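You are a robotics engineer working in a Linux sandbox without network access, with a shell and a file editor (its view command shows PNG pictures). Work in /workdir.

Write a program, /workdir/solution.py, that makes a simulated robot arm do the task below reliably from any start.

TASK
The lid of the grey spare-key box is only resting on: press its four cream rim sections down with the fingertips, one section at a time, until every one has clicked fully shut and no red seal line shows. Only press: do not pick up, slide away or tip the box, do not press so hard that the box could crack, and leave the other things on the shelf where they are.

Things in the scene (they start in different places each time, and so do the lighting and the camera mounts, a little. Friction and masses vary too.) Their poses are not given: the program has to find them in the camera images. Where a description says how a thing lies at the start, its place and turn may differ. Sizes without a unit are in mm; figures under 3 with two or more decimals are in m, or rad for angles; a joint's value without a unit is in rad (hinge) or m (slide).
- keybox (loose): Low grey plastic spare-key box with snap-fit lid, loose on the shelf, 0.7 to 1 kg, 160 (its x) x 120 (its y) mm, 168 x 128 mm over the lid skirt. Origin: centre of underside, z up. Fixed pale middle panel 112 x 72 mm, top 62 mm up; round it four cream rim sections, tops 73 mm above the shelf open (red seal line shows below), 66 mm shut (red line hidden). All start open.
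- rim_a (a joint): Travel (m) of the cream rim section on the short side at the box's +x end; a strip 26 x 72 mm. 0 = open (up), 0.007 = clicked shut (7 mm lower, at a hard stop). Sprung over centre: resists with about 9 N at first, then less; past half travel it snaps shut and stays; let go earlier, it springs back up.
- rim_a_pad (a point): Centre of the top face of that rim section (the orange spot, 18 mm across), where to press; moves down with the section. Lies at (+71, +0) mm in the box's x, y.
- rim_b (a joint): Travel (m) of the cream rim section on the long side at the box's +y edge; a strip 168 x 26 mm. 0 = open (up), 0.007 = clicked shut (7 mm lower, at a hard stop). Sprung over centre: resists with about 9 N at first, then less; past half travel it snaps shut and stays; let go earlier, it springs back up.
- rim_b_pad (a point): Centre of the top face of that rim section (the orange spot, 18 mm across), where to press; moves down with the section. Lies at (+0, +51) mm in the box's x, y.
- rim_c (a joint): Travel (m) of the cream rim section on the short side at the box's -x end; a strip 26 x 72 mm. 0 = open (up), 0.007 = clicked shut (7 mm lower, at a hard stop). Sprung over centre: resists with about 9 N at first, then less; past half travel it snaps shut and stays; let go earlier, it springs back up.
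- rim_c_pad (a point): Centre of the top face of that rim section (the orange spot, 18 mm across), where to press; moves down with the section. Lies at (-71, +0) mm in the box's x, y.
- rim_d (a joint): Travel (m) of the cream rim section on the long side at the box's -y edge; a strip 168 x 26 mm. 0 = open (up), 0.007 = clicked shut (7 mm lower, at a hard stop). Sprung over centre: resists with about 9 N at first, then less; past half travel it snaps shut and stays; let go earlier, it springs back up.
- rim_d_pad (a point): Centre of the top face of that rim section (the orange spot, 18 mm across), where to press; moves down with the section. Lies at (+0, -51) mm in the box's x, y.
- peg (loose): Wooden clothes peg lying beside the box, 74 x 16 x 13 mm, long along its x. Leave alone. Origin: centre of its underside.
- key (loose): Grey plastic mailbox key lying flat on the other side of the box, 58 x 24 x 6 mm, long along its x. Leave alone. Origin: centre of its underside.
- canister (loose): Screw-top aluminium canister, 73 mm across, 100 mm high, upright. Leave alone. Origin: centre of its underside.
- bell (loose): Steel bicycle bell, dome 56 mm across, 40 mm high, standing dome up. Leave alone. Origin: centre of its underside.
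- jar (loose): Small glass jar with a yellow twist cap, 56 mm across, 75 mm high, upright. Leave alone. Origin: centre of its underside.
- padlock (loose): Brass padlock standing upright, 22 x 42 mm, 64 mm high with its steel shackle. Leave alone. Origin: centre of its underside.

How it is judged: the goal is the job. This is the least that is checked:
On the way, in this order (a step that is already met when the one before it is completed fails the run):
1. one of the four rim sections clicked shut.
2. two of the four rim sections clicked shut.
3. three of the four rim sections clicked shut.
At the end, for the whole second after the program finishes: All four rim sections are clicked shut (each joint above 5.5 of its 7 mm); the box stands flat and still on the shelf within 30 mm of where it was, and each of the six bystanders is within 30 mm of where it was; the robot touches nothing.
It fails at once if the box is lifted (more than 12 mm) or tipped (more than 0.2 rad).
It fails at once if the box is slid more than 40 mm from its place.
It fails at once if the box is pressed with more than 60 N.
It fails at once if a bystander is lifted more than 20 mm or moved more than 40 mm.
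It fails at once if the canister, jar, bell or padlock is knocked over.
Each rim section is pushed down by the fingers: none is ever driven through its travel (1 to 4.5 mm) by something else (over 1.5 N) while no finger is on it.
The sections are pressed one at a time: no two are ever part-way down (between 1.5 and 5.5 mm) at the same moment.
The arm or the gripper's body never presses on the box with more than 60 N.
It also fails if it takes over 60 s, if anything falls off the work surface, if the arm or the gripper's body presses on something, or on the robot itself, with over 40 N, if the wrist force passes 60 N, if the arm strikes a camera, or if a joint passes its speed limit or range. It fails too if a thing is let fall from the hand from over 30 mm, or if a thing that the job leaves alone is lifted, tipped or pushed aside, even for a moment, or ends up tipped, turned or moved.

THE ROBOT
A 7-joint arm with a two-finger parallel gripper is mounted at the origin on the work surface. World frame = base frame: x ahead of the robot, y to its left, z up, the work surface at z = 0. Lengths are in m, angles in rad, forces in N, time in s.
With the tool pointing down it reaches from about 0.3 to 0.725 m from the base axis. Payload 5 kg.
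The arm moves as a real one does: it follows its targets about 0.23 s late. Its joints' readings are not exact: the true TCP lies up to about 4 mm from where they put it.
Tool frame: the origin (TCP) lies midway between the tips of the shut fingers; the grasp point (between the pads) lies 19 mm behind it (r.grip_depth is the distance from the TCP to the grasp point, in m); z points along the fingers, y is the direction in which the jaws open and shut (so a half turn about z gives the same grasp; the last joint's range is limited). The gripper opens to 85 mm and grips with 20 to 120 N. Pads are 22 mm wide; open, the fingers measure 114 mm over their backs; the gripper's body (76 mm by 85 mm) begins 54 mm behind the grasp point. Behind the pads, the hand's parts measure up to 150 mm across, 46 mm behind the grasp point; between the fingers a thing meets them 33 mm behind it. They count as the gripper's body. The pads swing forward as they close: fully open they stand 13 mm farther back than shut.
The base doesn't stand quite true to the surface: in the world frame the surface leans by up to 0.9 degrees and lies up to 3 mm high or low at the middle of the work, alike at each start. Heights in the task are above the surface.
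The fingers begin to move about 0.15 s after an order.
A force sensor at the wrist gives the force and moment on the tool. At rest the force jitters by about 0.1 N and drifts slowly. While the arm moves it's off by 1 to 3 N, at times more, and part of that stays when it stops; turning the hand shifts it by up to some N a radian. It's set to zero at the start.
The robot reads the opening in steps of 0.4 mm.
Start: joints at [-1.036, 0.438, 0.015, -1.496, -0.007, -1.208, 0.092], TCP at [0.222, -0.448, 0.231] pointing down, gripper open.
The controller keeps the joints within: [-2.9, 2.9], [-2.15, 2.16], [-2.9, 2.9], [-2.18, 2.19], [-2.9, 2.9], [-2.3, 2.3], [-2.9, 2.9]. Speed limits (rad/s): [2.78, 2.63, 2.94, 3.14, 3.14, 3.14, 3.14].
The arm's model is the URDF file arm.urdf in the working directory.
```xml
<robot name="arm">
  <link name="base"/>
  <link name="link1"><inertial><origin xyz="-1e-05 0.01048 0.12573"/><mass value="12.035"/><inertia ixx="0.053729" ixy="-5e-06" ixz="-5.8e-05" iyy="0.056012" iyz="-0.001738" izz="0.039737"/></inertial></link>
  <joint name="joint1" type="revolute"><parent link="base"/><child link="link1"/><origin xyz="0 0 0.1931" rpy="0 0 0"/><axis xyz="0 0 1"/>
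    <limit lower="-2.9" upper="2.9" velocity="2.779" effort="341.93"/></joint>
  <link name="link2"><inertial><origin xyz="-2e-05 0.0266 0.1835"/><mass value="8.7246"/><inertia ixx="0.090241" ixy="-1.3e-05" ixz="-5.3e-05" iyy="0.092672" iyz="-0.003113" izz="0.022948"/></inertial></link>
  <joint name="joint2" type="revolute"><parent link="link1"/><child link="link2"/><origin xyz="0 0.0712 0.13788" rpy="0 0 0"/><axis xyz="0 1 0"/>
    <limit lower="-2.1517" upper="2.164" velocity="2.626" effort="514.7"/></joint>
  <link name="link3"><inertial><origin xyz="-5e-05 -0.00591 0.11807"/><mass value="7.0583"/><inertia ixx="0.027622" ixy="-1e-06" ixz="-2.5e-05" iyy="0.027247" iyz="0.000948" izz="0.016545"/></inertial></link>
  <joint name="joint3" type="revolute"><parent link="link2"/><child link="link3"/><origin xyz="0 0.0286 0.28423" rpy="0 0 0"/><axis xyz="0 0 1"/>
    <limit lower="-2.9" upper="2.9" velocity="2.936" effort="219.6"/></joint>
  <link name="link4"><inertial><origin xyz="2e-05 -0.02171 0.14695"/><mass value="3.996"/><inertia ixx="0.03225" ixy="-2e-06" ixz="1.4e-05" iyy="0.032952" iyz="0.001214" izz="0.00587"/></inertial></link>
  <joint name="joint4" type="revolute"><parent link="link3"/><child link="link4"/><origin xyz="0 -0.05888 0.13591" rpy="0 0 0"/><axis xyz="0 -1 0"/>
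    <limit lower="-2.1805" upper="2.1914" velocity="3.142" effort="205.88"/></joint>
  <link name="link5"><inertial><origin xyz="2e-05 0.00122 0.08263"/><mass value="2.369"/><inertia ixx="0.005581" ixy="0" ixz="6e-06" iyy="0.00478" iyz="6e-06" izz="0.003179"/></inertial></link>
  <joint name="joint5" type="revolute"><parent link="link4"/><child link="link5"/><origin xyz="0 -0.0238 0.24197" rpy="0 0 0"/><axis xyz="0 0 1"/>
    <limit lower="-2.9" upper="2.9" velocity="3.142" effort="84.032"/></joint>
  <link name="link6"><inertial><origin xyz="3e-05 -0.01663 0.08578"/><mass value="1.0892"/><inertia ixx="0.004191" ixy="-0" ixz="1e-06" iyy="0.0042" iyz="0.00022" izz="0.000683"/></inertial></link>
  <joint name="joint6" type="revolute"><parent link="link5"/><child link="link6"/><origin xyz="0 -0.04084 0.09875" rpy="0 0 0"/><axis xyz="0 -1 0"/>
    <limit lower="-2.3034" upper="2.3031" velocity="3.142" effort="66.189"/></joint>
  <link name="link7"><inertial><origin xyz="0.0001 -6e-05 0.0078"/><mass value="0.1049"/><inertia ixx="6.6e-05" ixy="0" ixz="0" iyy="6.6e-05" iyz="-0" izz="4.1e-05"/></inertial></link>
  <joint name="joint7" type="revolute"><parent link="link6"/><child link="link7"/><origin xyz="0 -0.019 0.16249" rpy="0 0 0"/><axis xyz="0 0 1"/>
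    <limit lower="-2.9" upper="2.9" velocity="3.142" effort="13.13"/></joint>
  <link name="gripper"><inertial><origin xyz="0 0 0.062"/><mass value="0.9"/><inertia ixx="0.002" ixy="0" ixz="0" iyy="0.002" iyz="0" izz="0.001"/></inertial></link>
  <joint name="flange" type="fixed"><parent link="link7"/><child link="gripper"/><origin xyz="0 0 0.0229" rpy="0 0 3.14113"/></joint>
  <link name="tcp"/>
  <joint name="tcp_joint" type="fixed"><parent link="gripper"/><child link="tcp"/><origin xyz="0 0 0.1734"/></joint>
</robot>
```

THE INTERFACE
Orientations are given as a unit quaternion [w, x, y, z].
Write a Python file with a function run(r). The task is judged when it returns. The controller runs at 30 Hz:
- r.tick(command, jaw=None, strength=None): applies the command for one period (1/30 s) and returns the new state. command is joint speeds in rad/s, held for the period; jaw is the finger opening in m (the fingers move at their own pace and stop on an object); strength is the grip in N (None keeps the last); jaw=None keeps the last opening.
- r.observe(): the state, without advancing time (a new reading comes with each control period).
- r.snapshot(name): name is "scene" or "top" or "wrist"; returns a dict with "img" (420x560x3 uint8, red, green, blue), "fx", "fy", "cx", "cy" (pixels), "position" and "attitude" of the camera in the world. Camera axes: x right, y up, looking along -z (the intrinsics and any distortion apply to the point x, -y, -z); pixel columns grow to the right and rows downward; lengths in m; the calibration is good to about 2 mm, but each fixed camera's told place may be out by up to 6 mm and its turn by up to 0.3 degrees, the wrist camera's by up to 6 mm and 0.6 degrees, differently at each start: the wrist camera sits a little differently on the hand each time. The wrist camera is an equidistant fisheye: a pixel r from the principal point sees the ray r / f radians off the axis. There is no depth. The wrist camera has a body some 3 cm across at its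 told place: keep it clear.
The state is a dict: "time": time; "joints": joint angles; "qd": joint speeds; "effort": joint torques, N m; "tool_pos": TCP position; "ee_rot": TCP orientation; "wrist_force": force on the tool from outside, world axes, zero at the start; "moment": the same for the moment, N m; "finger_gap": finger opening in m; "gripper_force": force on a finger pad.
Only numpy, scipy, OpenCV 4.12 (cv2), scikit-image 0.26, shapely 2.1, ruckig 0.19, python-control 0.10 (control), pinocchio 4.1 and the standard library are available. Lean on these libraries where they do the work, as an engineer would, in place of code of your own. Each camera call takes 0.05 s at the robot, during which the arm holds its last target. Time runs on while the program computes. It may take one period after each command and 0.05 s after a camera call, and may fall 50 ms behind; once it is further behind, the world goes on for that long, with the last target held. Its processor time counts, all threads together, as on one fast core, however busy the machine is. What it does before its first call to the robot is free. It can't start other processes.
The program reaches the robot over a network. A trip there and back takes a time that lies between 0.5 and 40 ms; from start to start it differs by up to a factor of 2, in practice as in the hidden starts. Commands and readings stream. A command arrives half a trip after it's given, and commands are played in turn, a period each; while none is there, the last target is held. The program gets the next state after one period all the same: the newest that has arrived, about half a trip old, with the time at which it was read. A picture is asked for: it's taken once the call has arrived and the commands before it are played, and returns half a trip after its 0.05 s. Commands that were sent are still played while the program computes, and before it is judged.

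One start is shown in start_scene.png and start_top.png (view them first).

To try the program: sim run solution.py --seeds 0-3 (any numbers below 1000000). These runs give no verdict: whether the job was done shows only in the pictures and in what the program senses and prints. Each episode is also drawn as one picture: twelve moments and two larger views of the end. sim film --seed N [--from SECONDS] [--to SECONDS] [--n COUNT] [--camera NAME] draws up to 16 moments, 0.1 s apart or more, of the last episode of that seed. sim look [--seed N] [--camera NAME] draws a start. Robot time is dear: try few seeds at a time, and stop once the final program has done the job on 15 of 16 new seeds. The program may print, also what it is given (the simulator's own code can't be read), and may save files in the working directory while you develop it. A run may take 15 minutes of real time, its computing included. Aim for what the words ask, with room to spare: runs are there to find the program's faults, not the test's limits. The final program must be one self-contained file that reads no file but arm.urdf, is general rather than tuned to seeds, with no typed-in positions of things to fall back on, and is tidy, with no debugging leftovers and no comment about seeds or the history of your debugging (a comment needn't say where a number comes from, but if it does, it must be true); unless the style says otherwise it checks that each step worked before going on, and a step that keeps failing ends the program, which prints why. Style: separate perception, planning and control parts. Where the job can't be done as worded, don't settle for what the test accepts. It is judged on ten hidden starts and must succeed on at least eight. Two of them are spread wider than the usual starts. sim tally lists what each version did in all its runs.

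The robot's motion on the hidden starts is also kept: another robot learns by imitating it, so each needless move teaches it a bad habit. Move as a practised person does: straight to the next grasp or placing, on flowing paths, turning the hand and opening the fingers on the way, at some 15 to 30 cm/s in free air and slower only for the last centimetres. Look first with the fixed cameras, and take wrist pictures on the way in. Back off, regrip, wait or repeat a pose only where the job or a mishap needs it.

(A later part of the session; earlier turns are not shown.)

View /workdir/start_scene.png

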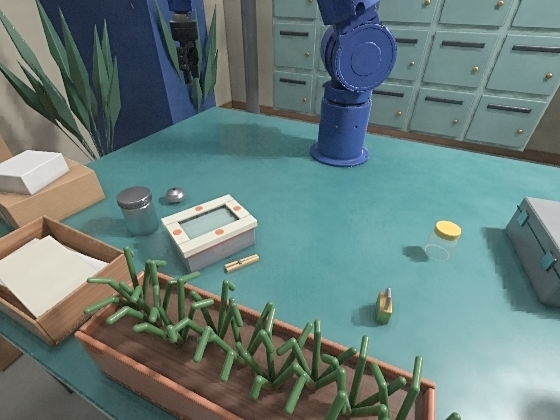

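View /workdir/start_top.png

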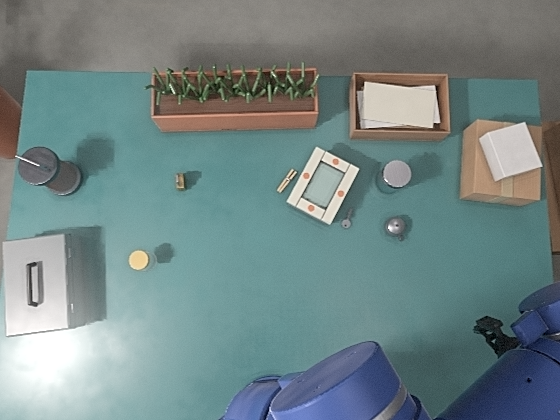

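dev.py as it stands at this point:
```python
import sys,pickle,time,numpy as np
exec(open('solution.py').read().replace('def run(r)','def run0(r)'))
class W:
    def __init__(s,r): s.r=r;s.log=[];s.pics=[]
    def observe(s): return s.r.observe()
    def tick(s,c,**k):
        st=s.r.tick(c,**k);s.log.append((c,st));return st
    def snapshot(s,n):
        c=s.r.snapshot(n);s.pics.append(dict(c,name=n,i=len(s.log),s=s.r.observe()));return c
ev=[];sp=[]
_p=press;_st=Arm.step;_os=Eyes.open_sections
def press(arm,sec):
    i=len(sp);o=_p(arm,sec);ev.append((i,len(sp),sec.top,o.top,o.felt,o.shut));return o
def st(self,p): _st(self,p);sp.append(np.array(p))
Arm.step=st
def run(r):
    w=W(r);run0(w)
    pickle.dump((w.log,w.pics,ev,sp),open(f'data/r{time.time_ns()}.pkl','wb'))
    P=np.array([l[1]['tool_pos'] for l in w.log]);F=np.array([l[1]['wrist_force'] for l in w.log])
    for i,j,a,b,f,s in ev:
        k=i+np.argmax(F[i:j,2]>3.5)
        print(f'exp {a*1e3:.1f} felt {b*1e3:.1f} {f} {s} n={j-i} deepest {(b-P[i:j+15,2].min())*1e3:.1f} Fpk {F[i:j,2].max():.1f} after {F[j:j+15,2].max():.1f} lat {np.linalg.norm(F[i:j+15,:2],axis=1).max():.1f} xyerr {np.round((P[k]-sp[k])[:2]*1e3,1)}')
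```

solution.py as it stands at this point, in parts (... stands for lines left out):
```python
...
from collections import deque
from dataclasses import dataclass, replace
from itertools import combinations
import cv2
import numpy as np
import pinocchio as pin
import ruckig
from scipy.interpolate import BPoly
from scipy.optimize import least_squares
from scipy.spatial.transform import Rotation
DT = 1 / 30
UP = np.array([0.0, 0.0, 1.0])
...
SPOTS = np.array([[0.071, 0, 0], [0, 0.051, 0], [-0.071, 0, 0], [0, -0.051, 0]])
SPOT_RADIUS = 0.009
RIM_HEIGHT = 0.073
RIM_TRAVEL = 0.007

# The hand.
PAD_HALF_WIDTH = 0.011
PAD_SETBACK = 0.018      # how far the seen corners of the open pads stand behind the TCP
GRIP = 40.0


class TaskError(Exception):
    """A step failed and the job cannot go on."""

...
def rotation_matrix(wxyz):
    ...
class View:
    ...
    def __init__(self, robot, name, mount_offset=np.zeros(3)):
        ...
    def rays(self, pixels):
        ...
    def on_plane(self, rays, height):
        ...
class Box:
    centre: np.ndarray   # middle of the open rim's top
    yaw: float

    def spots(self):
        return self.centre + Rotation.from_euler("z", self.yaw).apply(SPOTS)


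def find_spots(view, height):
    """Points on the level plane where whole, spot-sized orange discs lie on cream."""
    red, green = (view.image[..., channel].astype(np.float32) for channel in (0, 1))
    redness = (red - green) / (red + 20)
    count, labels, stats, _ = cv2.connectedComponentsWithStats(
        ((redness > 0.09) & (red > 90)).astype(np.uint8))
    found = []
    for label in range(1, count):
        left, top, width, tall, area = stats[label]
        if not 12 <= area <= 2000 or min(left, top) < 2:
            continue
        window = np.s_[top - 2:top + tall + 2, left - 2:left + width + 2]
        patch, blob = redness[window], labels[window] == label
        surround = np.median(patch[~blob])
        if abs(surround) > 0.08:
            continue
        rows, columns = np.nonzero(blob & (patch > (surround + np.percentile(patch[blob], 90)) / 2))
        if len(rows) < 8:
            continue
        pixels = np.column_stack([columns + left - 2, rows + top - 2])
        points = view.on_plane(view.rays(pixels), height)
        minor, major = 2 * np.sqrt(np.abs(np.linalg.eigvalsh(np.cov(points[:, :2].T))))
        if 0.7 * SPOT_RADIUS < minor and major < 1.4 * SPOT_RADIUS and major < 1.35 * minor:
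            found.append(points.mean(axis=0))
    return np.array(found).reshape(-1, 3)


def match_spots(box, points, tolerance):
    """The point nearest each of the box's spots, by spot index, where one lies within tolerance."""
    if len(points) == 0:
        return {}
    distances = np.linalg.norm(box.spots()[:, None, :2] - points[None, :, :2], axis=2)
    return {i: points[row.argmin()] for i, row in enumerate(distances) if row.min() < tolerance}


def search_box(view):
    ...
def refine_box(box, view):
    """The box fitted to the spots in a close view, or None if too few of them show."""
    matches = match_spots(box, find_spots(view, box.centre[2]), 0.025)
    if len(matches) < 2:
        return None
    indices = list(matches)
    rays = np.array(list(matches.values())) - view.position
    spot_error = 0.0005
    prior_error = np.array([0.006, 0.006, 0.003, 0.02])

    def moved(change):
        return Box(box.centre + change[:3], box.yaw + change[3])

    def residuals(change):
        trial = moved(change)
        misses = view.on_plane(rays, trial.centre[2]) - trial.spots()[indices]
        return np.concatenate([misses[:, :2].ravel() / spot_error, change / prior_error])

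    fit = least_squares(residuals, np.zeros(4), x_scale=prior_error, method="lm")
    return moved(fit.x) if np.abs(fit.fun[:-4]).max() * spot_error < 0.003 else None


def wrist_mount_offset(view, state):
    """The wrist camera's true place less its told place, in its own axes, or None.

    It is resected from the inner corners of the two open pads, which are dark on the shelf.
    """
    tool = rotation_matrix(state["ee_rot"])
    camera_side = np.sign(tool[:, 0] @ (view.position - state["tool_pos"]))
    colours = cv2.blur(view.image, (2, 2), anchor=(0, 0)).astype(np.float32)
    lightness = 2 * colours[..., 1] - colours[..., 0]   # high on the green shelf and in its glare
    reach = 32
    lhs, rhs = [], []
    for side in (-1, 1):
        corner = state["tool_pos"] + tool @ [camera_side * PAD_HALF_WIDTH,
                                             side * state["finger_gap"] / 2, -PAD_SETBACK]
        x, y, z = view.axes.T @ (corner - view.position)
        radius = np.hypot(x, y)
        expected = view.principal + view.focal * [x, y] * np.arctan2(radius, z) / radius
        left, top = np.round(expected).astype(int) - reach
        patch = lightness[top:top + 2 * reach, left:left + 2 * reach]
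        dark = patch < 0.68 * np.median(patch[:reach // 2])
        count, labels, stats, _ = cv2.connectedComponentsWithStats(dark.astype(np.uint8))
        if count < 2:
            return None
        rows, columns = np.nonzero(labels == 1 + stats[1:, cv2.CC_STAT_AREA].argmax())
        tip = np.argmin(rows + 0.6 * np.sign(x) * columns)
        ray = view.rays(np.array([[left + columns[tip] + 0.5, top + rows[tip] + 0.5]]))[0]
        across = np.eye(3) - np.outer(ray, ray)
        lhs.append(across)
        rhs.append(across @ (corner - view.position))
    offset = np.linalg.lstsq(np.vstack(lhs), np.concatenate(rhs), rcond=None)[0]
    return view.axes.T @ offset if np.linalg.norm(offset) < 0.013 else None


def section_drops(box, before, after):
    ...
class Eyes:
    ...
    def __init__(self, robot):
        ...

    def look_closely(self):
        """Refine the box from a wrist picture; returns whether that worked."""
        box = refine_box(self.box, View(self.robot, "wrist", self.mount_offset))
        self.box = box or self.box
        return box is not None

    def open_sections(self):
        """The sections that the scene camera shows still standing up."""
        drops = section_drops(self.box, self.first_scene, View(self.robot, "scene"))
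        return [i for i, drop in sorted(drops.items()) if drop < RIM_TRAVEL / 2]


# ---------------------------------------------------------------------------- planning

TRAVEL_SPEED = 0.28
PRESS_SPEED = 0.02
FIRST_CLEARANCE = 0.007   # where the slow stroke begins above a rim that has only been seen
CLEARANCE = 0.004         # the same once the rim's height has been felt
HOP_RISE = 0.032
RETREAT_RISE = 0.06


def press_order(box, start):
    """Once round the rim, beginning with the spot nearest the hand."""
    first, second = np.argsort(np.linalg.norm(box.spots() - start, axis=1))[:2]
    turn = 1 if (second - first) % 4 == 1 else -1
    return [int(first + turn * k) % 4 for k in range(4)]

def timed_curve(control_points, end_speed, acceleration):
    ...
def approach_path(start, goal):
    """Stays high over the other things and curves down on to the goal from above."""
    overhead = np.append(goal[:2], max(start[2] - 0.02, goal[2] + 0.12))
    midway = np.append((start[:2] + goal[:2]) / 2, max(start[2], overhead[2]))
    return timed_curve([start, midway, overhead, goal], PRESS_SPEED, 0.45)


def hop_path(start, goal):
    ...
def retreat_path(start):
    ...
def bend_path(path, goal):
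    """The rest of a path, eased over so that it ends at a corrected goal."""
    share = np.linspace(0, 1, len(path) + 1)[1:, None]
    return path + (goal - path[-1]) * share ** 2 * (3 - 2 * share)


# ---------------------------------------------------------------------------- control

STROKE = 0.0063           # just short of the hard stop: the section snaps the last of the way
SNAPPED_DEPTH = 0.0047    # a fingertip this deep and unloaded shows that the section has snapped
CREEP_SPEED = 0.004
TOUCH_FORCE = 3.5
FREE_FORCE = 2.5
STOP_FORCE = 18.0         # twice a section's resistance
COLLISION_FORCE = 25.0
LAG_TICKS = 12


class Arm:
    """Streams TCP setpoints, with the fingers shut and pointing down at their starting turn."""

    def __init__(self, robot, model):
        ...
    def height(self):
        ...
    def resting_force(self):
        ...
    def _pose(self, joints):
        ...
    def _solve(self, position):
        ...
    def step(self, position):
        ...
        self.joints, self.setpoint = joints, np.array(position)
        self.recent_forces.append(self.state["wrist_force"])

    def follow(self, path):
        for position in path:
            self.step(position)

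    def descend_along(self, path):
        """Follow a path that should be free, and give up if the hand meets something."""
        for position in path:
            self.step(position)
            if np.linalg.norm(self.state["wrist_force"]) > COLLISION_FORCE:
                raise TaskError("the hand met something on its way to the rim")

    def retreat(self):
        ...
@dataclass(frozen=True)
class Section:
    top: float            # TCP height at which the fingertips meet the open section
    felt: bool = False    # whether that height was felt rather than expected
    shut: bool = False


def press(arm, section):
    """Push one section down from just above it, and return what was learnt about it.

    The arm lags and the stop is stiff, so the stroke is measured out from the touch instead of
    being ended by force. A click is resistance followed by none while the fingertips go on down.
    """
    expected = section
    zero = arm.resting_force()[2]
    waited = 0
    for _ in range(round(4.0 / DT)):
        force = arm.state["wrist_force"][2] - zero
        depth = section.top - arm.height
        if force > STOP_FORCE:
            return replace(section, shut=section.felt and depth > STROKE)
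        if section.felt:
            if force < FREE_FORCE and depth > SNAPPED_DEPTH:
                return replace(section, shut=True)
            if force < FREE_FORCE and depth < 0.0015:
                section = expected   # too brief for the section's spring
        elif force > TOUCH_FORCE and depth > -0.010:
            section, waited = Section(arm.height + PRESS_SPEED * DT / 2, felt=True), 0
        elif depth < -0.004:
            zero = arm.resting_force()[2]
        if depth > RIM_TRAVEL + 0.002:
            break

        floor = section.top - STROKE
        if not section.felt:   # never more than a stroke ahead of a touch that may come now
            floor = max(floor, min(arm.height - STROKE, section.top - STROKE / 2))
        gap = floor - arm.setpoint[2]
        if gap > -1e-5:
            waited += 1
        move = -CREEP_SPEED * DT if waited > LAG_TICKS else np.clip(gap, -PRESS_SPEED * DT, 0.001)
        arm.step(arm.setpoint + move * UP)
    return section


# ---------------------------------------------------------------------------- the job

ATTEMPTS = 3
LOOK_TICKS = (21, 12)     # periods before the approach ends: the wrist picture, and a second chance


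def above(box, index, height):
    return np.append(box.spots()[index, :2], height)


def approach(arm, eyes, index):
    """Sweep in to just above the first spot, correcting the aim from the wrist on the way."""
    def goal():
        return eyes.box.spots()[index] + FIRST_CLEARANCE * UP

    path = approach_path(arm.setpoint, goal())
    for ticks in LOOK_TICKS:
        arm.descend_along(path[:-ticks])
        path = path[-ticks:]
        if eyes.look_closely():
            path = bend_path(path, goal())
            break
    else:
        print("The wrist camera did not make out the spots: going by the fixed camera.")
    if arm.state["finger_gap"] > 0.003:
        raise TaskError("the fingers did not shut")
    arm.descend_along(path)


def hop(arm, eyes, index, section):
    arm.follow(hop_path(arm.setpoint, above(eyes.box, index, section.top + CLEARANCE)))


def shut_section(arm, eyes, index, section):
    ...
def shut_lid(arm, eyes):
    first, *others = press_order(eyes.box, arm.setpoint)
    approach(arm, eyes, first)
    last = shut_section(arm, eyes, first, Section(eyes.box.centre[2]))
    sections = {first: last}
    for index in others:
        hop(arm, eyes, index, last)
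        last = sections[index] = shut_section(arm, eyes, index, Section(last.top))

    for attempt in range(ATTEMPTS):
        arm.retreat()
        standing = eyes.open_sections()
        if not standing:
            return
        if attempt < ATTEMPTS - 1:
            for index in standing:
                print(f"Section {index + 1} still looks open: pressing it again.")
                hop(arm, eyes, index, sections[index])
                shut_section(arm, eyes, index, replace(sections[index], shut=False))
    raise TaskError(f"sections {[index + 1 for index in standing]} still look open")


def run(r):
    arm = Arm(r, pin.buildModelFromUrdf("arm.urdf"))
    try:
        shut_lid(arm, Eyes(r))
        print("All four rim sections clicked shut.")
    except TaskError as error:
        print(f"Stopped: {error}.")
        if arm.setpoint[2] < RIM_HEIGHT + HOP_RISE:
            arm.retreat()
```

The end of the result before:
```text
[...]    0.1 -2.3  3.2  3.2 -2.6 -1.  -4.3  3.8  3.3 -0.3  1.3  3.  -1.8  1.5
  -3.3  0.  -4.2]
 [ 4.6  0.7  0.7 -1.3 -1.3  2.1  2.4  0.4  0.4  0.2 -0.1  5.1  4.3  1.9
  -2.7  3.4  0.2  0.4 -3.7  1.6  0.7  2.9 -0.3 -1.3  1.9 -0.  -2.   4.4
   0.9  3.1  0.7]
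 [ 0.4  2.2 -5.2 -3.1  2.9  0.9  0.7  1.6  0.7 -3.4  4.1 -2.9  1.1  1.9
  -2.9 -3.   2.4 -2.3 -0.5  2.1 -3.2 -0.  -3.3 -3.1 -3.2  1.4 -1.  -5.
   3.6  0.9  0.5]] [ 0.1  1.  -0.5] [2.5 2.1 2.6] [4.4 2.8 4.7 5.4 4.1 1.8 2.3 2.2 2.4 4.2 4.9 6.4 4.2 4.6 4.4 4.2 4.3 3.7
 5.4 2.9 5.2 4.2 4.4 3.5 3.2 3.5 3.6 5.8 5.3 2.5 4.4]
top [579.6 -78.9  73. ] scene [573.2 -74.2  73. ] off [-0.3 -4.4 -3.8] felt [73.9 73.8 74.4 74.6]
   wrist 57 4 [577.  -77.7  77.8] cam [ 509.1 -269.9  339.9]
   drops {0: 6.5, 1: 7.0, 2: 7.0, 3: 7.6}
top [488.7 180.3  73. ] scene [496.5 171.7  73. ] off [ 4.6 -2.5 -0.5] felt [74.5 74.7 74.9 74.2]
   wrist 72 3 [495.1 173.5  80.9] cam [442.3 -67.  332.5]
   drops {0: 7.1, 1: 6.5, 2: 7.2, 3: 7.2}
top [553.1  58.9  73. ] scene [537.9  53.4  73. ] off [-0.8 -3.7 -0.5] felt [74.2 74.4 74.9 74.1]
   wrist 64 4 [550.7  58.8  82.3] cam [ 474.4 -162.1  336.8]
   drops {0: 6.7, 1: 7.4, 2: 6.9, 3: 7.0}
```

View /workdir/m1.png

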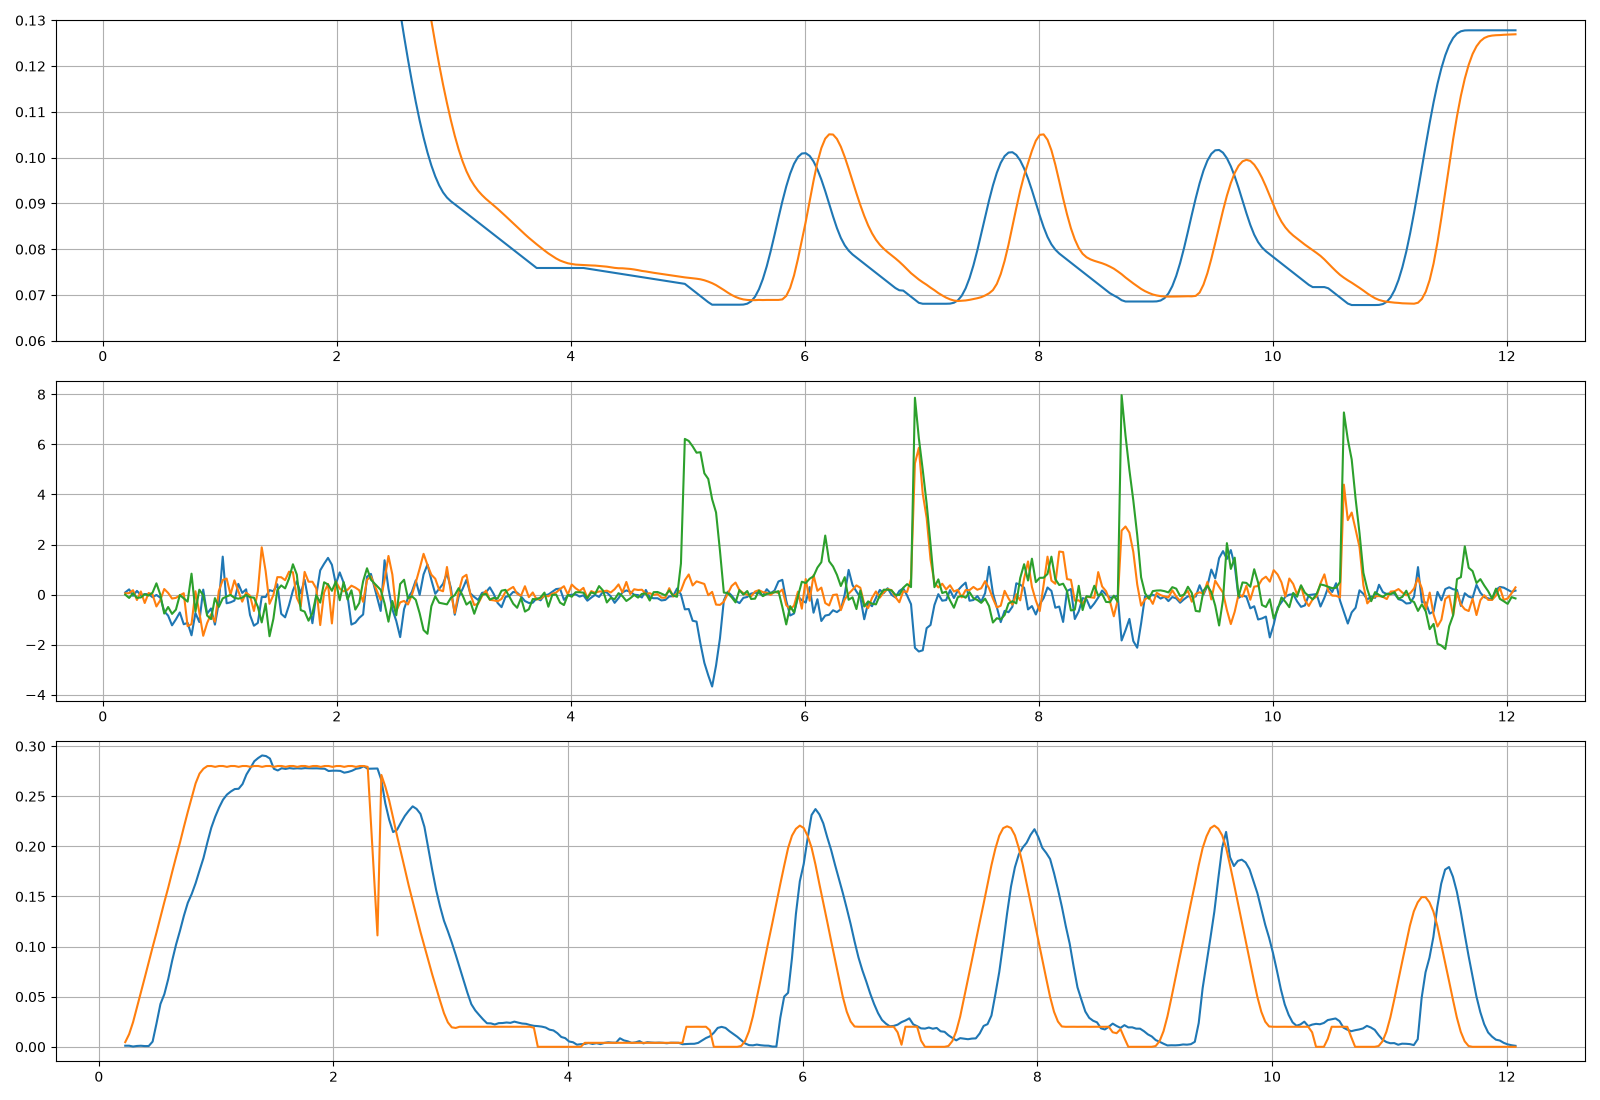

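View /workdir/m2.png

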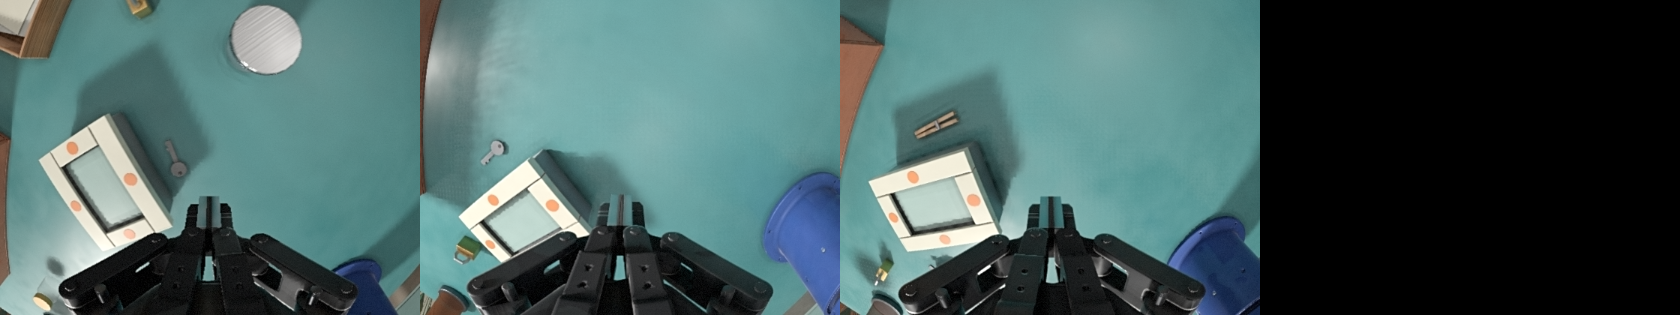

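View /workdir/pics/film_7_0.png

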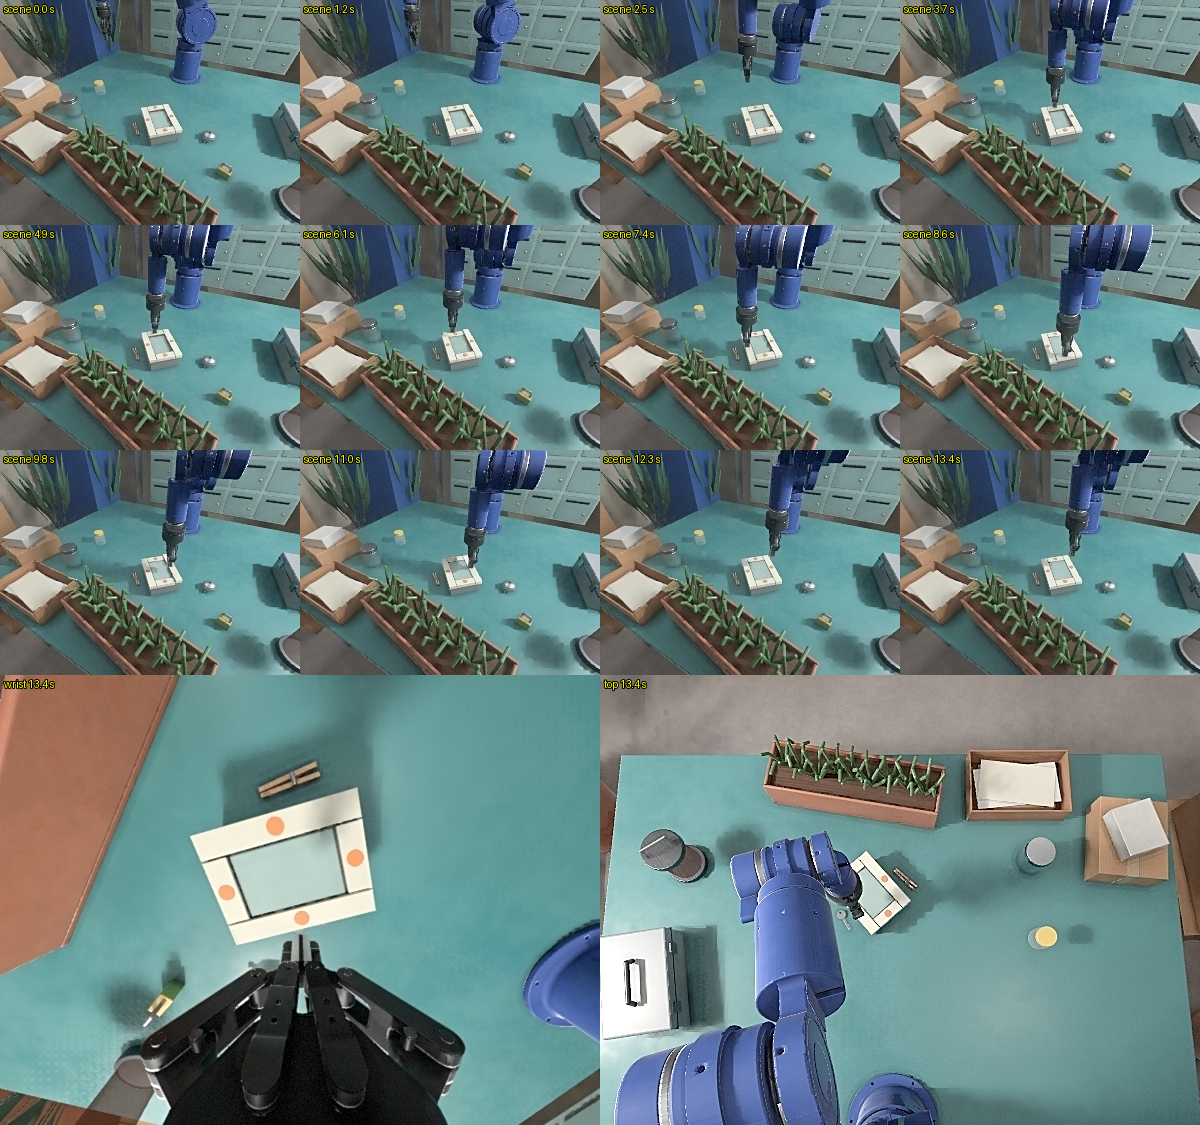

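```bash
cd /workdir; python3 - <<'E'
s=open('solution.py').read()
def rep(a,b):
    global s
    assert s.count(a)==1,a
    s=s.replace(a,b)
rep("PAD_SETBACK = 0.018      # how far the seen corners of the open pads stand behind the TCP","PAD_SETBACK = 0.013      # how far the open pads stand behind the TCP")
rep("np.linalg.norm(offset) < 0.013","np.linalg.norm(offset) < 0.015")
a=s.index("def find_spots");b=s.index("def match_spots")
s=s[:a]+'''def orange_blobs(redness, level):
    """The pixels (n x 2) of each small patch that is redder than the level and lies on cream."""
    count, labels, stats, _ = cv2.connectedComponentsWithStats((redness > level).astype(np.uint8))
    for label in range(1, count):
        left, top, width, tall, area = stats[label]
        if not 12 <= area <= 2000 or min(left, top) < 2:
            continue
        window = np.s_[top - 2:top + tall + 2, left - 2:left + width + 2]
        patch, blob = redness[window], labels[window] == label
        surround, peak = np.median(patch[~blob]), np.percentile(patch[blob], 90)
        rows, columns = np.nonzero(blob & (patch > (surround + peak) / 2))
        if -0.18 < surround < peak - 0.08 and len(rows) >= 8:
            yield np.column_stack([columns + left - 2, rows + top - 2])


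def find_spots(view, height):
    """Points on the level plane where whole, spot-sized orange discs lie."""
    red, green = (view.image[..., channel].astype(np.float32) for channel in (0, 1))
    redness = np.where(red > 50, (red - green) / (red + 20), -1)
    found = []
    for level in (0.09, 0.18):   # the first suits spots paled by glare, the second a warm light
        for pixels in orange_blobs(redness, level):
            points = view.on_plane(view.rays(pixels), height)
            centre = points.mean(axis=0)
            minor, major = 2 * np.sqrt(np.abs(np.linalg.eigvalsh(np.cov(points[:, :2].T))))
            if (0.7 * SPOT_RADIUS < minor and major < min(1.4 * SPOT_RADIUS, 1.35 * minor)
                    and all(np.linalg.norm(centre - other) > SPOT_RADIUS for other in found)):
                found.append(centre)
    return np.array(found).reshape(-1, 3)


'''+s[b:]
rep('''    def open_sections(self):
        """The sections that the scene camera shows still standing up."""
        drops = section_drops(self.box, self.first_scene, View(self.robot, "scene"))
        return [i for i, drop in sorted(drops.items()) if drop < RIM_TRAVEL / 2]
''','''    def rim_height(self):
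        """The seen and the known height of the open rim are each good to a few mm: their mean."""
        return (self.box.centre[2] + RIM_HEIGHT) / 2

    def drops(self):
        """How far the scene camera shows each section to have sunk since the start."""
        return section_drops(self.box, self.first_scene, View(self.robot, "scene"))
''')
rep('''        if gap > -1e-5:
            waited += 1
''','''        waited = waited + 1 if gap > -1e-5 else 0
''')
rep("            section, waited = Section(arm.height + PRESS_SPEED * DT / 2, felt=True), 0","            section = Section(arm.height + PRESS_SPEED * DT / 2, felt=True)")
rep("        return eyes.box.spots()[index] + FIRST_CLEARANCE * UP","        return above(eyes.box, index, eyes.rim_height() + FIRST_CLEARANCE)")
rep("Section(eyes.box.centre[2])","Section(eyes.rim_height())")
rep("LOOK_TICKS = (21, 12) ","LOOK_TICKS = (19, 10) ")
rep("STROKE = 0.0063 ","STROKE = 0.0065 ")
rep("descend_along(self","follow_guarded(self");s=s.replace("descend_along","follow_guarded")
rep("    arm.follow(hop_path(","    arm.follow(hop_path(")
rep('''        standing = eyes.open_sections()
        if not standing:
            return
''','''        drops = eyes.drops()
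        standing = [index for index in sections if drops.get(index, RIM_TRAVEL) < RIM_TRAVEL / 2]
        if not standing:
            print(f"All four sections clicked shut; the scene camera sees {len(drops)} of them, all down.")
            return
''')
rep('''        print("All four rim sections clicked shut.")
''','')
open('solution.py','w').write(s)
d=open('dev.py').read().replace(";_os=Eyes.open_sections","")
d=d.replace("w=W(r);run0(w)","w=W(r);run0(w);w.snapshot('wrist')")
open('dev.py','w').write(d)
E
cat > off4.py <<'E'
import pickle,numpy as np,cv2,glob,time,solution as S,pinocchio as pin
class R:
    def __init__(s,c):s.c=c
    def snapshot(s,n):return s.c
V=lambda c,o=np.zeros(3):S.View(R(c),c['name'],o)
for f in sorted(glob.glob('data/r*')):
    log,pics,ev,sp=pickle.load(open(f,'rb'));b=S.search_box(V(pics[0]));out=[]
    for g in ([1,1,1],[1.1,.97,.85],[.88,1,1.1],[.5,.5,.5],[1.25,1.25,1.25]):
        T=lambda c:dict(c,img=np.clip(c['img']*np.array(g),0,255).astype(np.uint8))
        t=time.time();n=[len(S.match_spots(b,S.find_spots(V(T(pics[i])),.073),.025)) for i in(0,1,3)]
        x=S.search_box(V(T(pics[0])));o=S.wrist_mount_offset(V(T(pics[2])),pics[2]['s'])
        out.append((n,round(float(np.linalg.norm(x.centre-b.centre))*1e3,1) if x else None,o is not None))
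    t=time.time();S.refine_box(b,V(pics[3]));print(out,time.time()-t)
class Fake:
    def observe(s):return pics[0]['s']
    def tick(s,c,**k):s.m=max(getattr(s,'m',0),abs(c).max());return pics[0]['s']
m=pin.buildModelFromUrdf('arm.urdf')
for x in(.33,.45,.65,.72,.76):
    for y in(-.3,0,.3):
        r=Fake();a=S.Arm(r,m);g=np.array([x,y,.067])
        try: a.follow(S.approach_path(a.setpoint,g));print(x,y,round(r.m,2),a.joints.round(2),np.linalg.norm(a._pose(a.joints).translation-g).round(5))
        except S.TaskError as e: print(x,y,e)
E
python3 off4.py
```

```text
[([4, 4, 4], 0.0, True), ([4, 4, 4], 0.2, True), ([3, 1, 3], 0.1, True), ([4, 4, 4], 0.1, True), ([4, 4, 3], 0.1, True)] 0.011414766311645508
[([4, 4, 3], 0.0, True), ([4, 4, 3], 0.3, True), ([3, 2, 3], 1.0, True), ([4, 4, 3], 0.1, True), ([4, 3, 3], 0.5, True)] 0.012187719345092773
[([4, 4, 4], 0.0, True), ([4, 4, 4], 0.8, True), ([3, 0, 3], 0.4, True), ([4, 4, 4], 0.0, True), ([4, 4, 3], 0.6, True)] 0.009911775588989258
0.33 -0.3 0.7 [-0.65  0.56  0.02 -1.88 -0.01 -0.7   0.48] 0.0
0.33 0 the arm cannot reach [ 0.313 -0.072  0.176]
0.33 0.3 the arm cannot reach [ 0.273 -0.093  0.221]
0.45 -0.3 0.57 [-0.53  0.72  0.03 -1.56 -0.03 -0.87  0.62] 0.0
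0.45 0 0.72 [ 0.05  0.55  0.06 -1.89 -0.05 -0.7   1.25] 0.0
0.45 0.3 0.83 [ 0.61  0.7   0.09 -1.58 -0.07 -0.86  1.84] 0.0
0.65 -0.3 0.73 [-0.4   1.13  0.07 -0.69 -0.07 -1.33  0.76] 0.0
0.65 0 0.62 [ 0.03  0.93  0.07 -1.1  -0.06 -1.11  1.21] 0.0
0.65 0.3 0.91 [ 0.46  1.12  0.1  -0.7  -0.09 -1.33  1.64] 0.0
0.72 -0.3 the arm cannot reach [ 0.669 -0.315  0.16 ]
0.72 0 0.81 [ 0.03  1.14  0.09 -0.66 -0.08 -1.35  1.2 ] 0.0
0.72 0.3 the arm cannot reach [0.695 0.262 0.136]
0.76 -0.3 the arm cannot reach [ 0.648 -0.331  0.187]
0.76 0 the arm cannot reach [ 0.753 -0.006  0.105]
0.76 0.3 the arm cannot reach [0.7   0.216 0.163]
```

```bash
cd /workdir; python3 - <<'E'
s=open('solution.py').read()
a='''    midway = np.append((start[:2] + goal[:2]) / 2, max(start[2], overhead[2]))
'''
assert a in s
s=s.replace(a,a+'''    midway[:2] *= max(1.0, INNER_RADIUS / np.linalg.norm(midway[:2]))
''').replace("RETREAT_RISE = 0.06\n","RETREAT_RISE = 0.06\nINNER_RADIUS = 0.42       # the approach bows out to this, to keep the elbow off its limit\n")
open('solution.py','w').write(s)
E
python3 off4.py | sed -n 4,9p; sim run dev.py --seeds 3-6; python3 off3.py 4
```

View /workdir/m2.png

View /workdir/m1.png

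```text
0.33 -0.3 0.7 [-0.65  0.56  0.02 -1.88 -0.01 -0.7   0.48] 0.0
0.33 0 the arm cannot reach [ 0.327 -0.053  0.16 ]
0.33 0.3 0.83 [ 0.77  0.54  0.09 -1.91 -0.07 -0.69  2.01] 0.0
0.45 -0.3 0.57 [-0.53  0.72  0.03 -1.56 -0.03 -0.87  0.62] 0.0
0.45 0 0.7 [ 0.05  0.55  0.06 -1.89 -0.05 -0.7   1.25] 0.0
0.45 0.3 0.76 [ 0.62  0.7   0.08 -1.58 -0.07 -0.86  1.83] 0.0
seed 3: ran (11.67 s)
  peaks (forces smoothed over 0.04 s; joint_speed as a share of its limit): {'wrist_N': 7.48, 'joint_speed': 0.2}
  printed:
    All four sections clicked shut; the scene camera sees 3 of them, all down.
    exp 74.0 felt 73.5 True True n=28 deepest 5.6 Fpk 7.2 after 0.1 lat 2.5 xyerr [ 0.9 -0.4]
    exp 73.5 felt 73.6 True True n=23 deepest 6.0 Fpk 7.2 after 0.2 lat 6.1 xyerr [-0.4  0.8]
    exp 73.6 felt 74.7 True True n=22 deepest 5.2 Fpk 7.4 after -0.0 lat 5.3 xyerr [1.2 0.5]
    exp 74.7 felt 74.5 True True n=25 deepest 6.1 Fpk 5.7 after 0.1 lat 4.4 xyerr [0.9 1.1]
seed 4: ran (11.7 s, 0.05 s of it while the program computed)
  peaks (forces smoothed over 0.04 s; joint_speed as a share of its limit): {'wrist_N': 6.92, 'joint_speed': 0.23}
  printed:
    All four sections clicked shut; the scene camera sees 4 of them, all down.
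    exp 74.0 felt 73.4 True True n=28 deepest 5.6 Fpk 6.4 after 0.4 lat 1.7 xyerr [ 0.8 -0.6]
    exp 73.4 felt 73.9 True True n=22 deepest 5.6 Fpk 7.6 after 0.3 lat 4.6 xyerr [-1.4 -0.9]
    exp 73.9 felt 74.4 True True n=23 deepest 5.4 Fpk 7.9 after 0.4 lat 4.4 xyerr [ 0.8 -0.3]
    exp 74.4 felt 73.9 True True n=27 deepest 6.2 Fpk 8.0 after 0.5 lat 3.2 xyerr [ 1.6 -0.1]
seed 5: ran (11.94 s)
  peaks (forces smoothed over 0.04 s; joint_speed as a share of its limit): {'wrist_N': 6.38, 'joint_speed': 0.22}
  printed:
    All four sections clicked shut; the scene camera sees 3 of them, all down.
    exp 73.1 felt 74.7 True True n=24 deepest 6.0 Fpk 6.6 after 0.6 lat 1.2 xyerr [ 0.7 -0.2]
    exp 74.7 felt 74.5 True True n=23 deepest 6.0 Fpk 7.1 after 0.3 lat 1.8 xyerr [ 0.9 -1.1]
    exp 74.5 felt 75.0 True True n=22 deepest 5.9 Fpk 8.0 after 0.1 lat 4.5 xyerr [-0.3 -2. ]
    exp 75.0 felt 75.2 True True n=22 deepest 5.7 Fpk 7.0 after 0.3 lat 7.0 xyerr [0.4 1.5]
seed 6: ran (12.08 s)
  peaks (forces smoothed over 0.04 s; joint_speed as a share of its limit): {'wrist_N': 7.92, 'joint_speed': 0.29}
  printed:
    All four sections clicked shut; the scene camera sees 4 of them, all down.
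    exp 74.8 felt 74.1 True True n=27 deepest 6.0 Fpk 5.5 after 0.3 lat 1.2 xyerr [ 0.5 -0.2]
    exp 74.1 felt 75.0 True True n=22 deepest 5.7 Fpk 8.1 after 0.4 lat 6.4 xyerr [-1.5 -3. ]
    exp 75.0 felt 75.3 True True n=23 deepest 5.8 Fpk 8.1 after 0.4 lat 4.3 xyerr [-1.5 -1.5]
    exp 75.3 felt 75.2 True True n=25 deepest 6.3 Fpk 7.8 after 0.3 lat 6.2 xyerr [0.4 2.3]
seed 3 drawn, picture: /workdir/pics/film_11_3.png
seed 4 drawn, picture: /workdir/pics/film_11_4.png
seed 5 drawn, picture: /workdir/pics/film_11_5.png
seed 6 drawn, picture: /workdir/pics/film_11_6.png
4 run
top [539.6 133.7  73. ] scene [537.1 131.7  73. ] off [-1.2  3.2  3.2] felt [74.7 74.5 75.  75.2]
   wrist 74 2 [542.8 136.   73.3] cam [514.1 -80.5 327.6]
   drops {0: 7.4, 1: 6.9, 2: 7.4}
   wrist 310 3 [540.8 137.6  64.2] cam [649.9  45.2 272.6]
top [560.1 -83.5  73. ] scene [558.4 -85.9  73. ] off [0.7 0.6 0. ] felt [73.4 73.9 74.4 73.9]
   wrist 56 4 [567.7 -81.   75. ] cam [ 475.5 -259.9  334.7]
   drops {0: 7.8, 1: 6.9, 2: 7.6, 3: 6.6}
   wrist 301 4 [567.3 -79.4  64.2] cam [ 580.6 -112.7  270.3]
top [575.6 -85.5  73. ] scene [574.3 -80.3  73. ] off [ 0.4 -2.1  6.3] felt [73.5 73.6 74.7 74.5]
   wrist 59 4 [578.1 -79.7  75. ] cam [ 500.5 -240.1  334.1]
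   drops {1: 6.6, 2: 6.2, 3: 7.7}
   wrist 302 4 [576.3 -77.9  64.1] cam [602.4 -86.3 271. ]
top [635.3  48.   73. ] scene [636.6  48.5  73. ] off [-1.3 -3.2  7.3] felt [74.1 75.  75.3 75.2]
   wrist 72 4 [639.3  50.9  76.6] cam [ 545.4 -128.4  328.3]
   drops {0: 6.6, 1: 7.3, 2: 6.7, 3: 7.1}
   wrist 314 4 [638.4  52.2  65.6] cam [661.2  23.  271.9]
```

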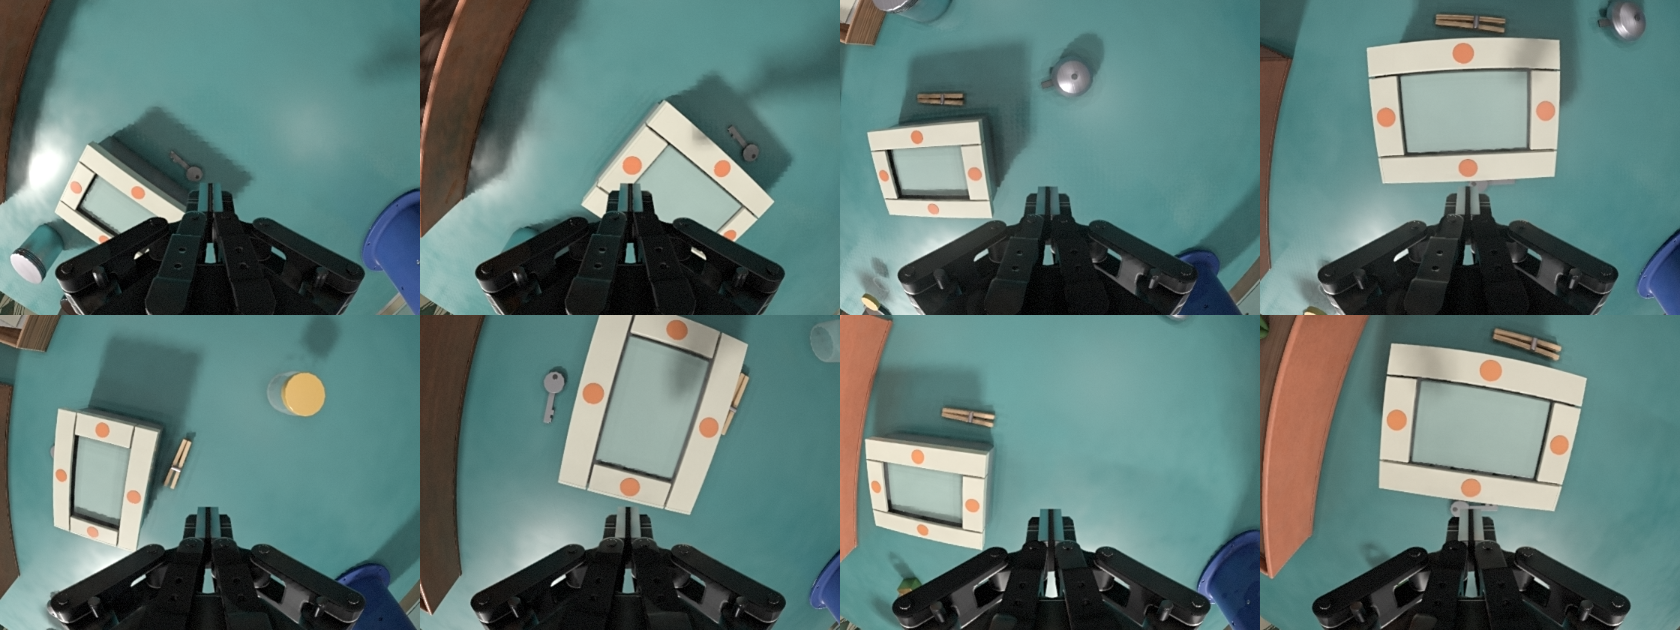

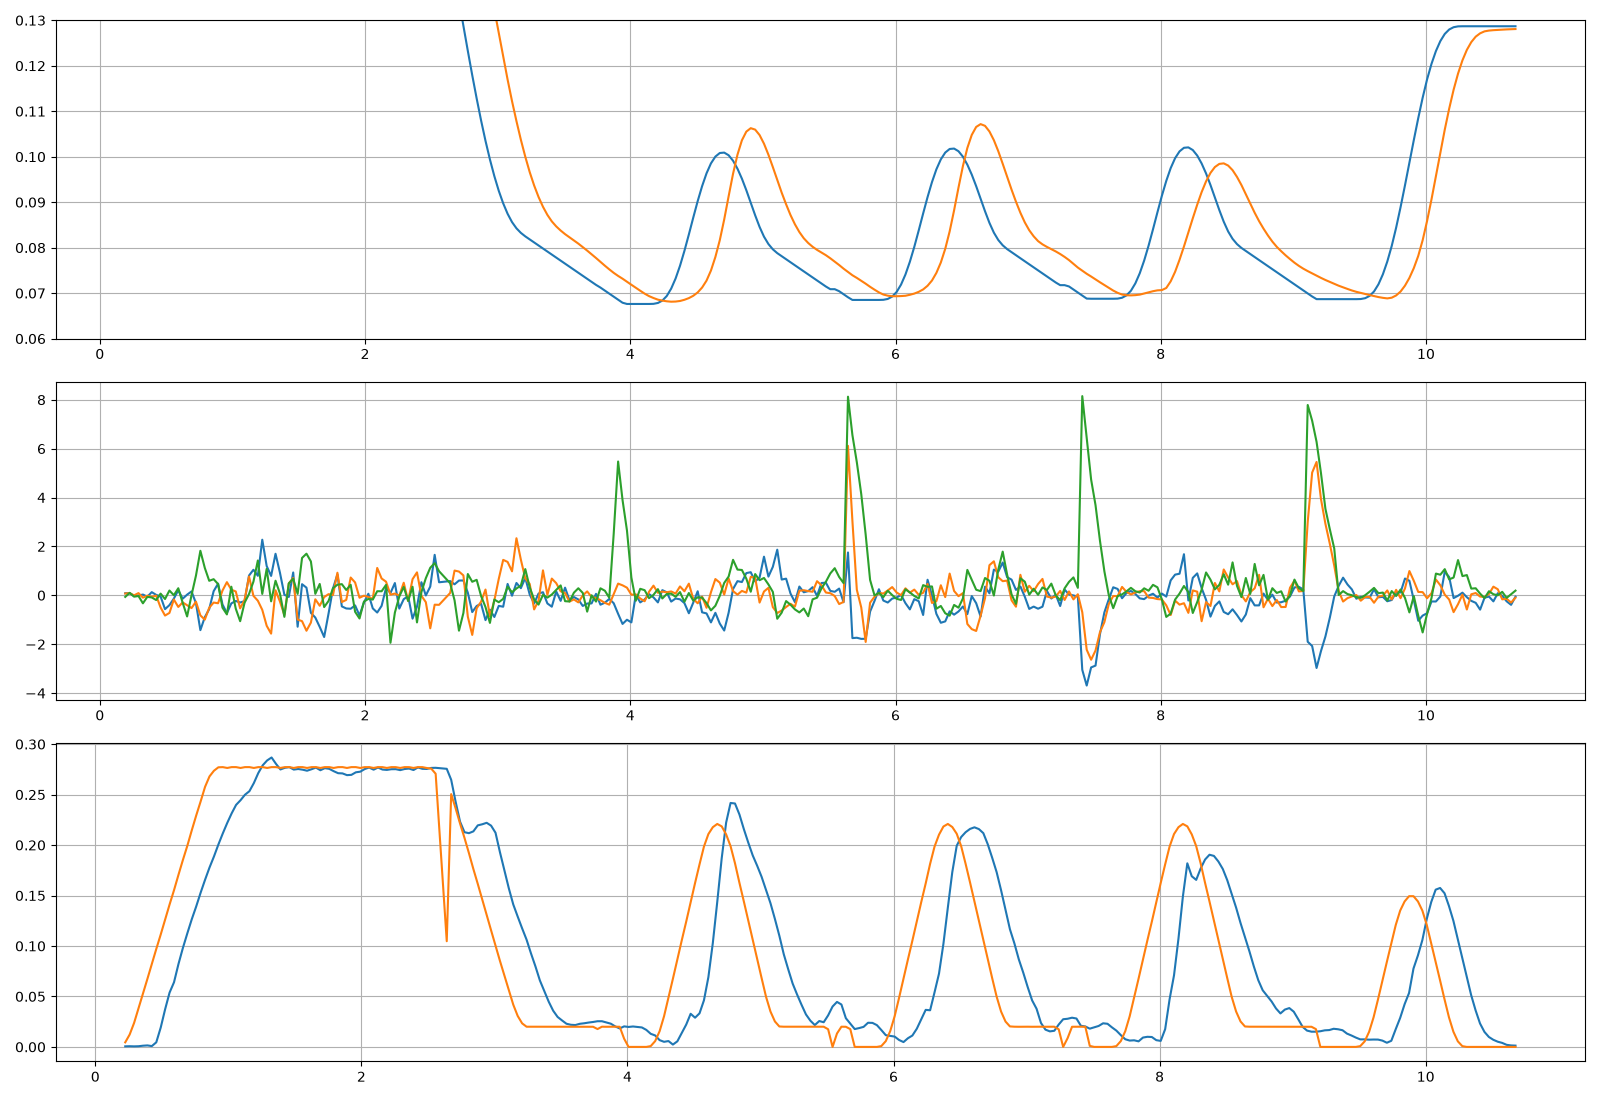

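```bash
cd /workdir; python3 - <<'E'
s=open('solution.py').read()
def rep(a,b):
    global s
    assert s.count(a)==1,a
    s=s.replace(a,b)
rep("    if len(matches) < 2:\n        return None\n    indices","    if not matches:\n        return None\n    indices")
rep("or None if too few of them show","or None if none shows or they fit badly")
rep("TOUCH_FORCE = 3.5\nFREE_FORCE = 2.5","TOUCH_FORCE = 3.0\nFREE_FORCE = 2.0")
a=s.index("def press(arm");b=s.index("# ---------------------------------------------------------------------------- the job")
s=s[:a]+'''def press(arm, expected):
    """Push one section down from just above it, and return what was learnt about it.

    The arm lags and the stop is stiff, so the stroke is measured out from the touch instead of
    being ended by force. A click is resistance followed by none while the fingertips go on down.
    """
    section = expected
    zero = arm.resting_force()[2]
    waited = 0
    for _ in range(round(PRESS_TIME_LIMIT / DT)):
        force = arm.state["wrist_force"][2] - zero
        depth = section.top - arm.height
        if force > STOP_FORCE:   # something hard: at the stop's height it is a shut section
            return replace(expected, shut=expected.top - arm.height > SNAPPED_DEPTH)
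        if depth > RIM_TRAVEL + 0.002:
            break
        if section.felt:
            if force < FREE_FORCE and depth > SNAPPED_DEPTH:
                return replace(section, shut=True)
            if force < FREE_FORCE and depth < 0.0015:   # too brief for the section's spring
                section = expected
        elif force > TOUCH_FORCE and depth > -0.010:
            section = Section(arm.height + PRESS_SPEED * DT / 2, felt=True)
        elif depth < -0.004:
            zero = arm.resting_force()[2]

        floor = section.top - STROKE
        if not section.felt:   # past half way, stay within a stroke of a touch that may come now
            floor = max(floor, min(arm.height - STROKE, section.top - STROKE / 2))
        gap = floor - arm.setpoint[2]
        waited = waited + 1 if gap > -1e-5 else 0
        may_be_stop = expected.top - section.top > RIM_TRAVEL / 2
        if may_be_stop or waited > LAG_TICKS:
            speed = -CREEP_SPEED
        else:
            speed = np.clip(gap / DT, -PRESS_SPEED, PRESS_SPEED)
        arm.step(arm.setpoint + speed * DT * UP)
    return section


'''+s[b:]
rep("STOP_FORCE = 18.0         # twice a section's resistance","STOP_FORCE = 14.0         # well above a section's resistance")
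rep("LAG_TICKS = 12","LAG_TICKS = 12            # periods that the arm needs to catch up with its setpoint\nPRESS_TIME_LIMIT = 5.0")
open('solution.py','w').write(s)
d=open('dev.py').read()
d=d.replace("def st(self","""_p2=press;cnt=[0]
def press(arm,sec):
    cnt[0]+=1
    if cnt[0]==1: return _p2(arm,Section(sec.top+.005))
    if cnt[0]==2:
        o=_p2(arm,sec);hop_=hop_path(arm.setpoint,np.append(arm.setpoint[:2],o.top+CLEARANCE));arm.follow(hop_)
        return _p2(arm,Section(o.top))      # blind press on a shut section
    if cnt[0]==3: return Section(sec.top,True,True)   # false click
    if cnt[0]==4: return replace(_p2(arm,sec),shut=False)  # click disbelieved
    return _p2(arm,sec)
def st(self""")
open('fault.py','w').write(d)
E
sim run fault.py --seeds 7
```

```text
seed 7: ran (19.4 s)
  peaks (forces smoothed over 0.04 s; joint_speed as a share of its limit): {'wrist_N': 20.05, 'joint_speed': 0.25}
  printed:
    No click from section 2: pressing it again.
    Section 1 still looks open: pressing it again.
    All four sections clicked shut; the scene camera sees 3 of them, all down.
    exp 79.2 felt 74.7 True True n=51 deepest 5.4 Fpk 6.4 after 0.3 lat 1.6 xyerr [ 0.5 -0.1]
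    exp 74.7 felt 74.8 True True n=23 deepest 6.0 Fpk 8.5 after 0.6 lat 6.5 xyerr [-0.5  1.4]
    exp 74.8 felt 74.8 False True n=51 deepest 7.2 Fpk 16.7 after 20.0 lat 5.5 xyerr [0.8 0.1]
    exp 74.8 felt 75.4 True True n=32 deepest 5.9 Fpk 8.2 after 0.2 lat 6.4 xyerr [1.  1.9]
    exp 75.4 felt 75.4 True True n=22 deepest 5.7 Fpk 0.4 after 0.1 lat 1.2 xyerr [1.8 0.5]
    exp 74.8 felt 74.8 True True n=23 deepest 6.0 Fpk 7.4 after 0.3 lat 5.0 xyerr [ 0.8 -1.7]
seed 7 drawn, picture: /workdir/pics/film_12_7.png
1 run
```

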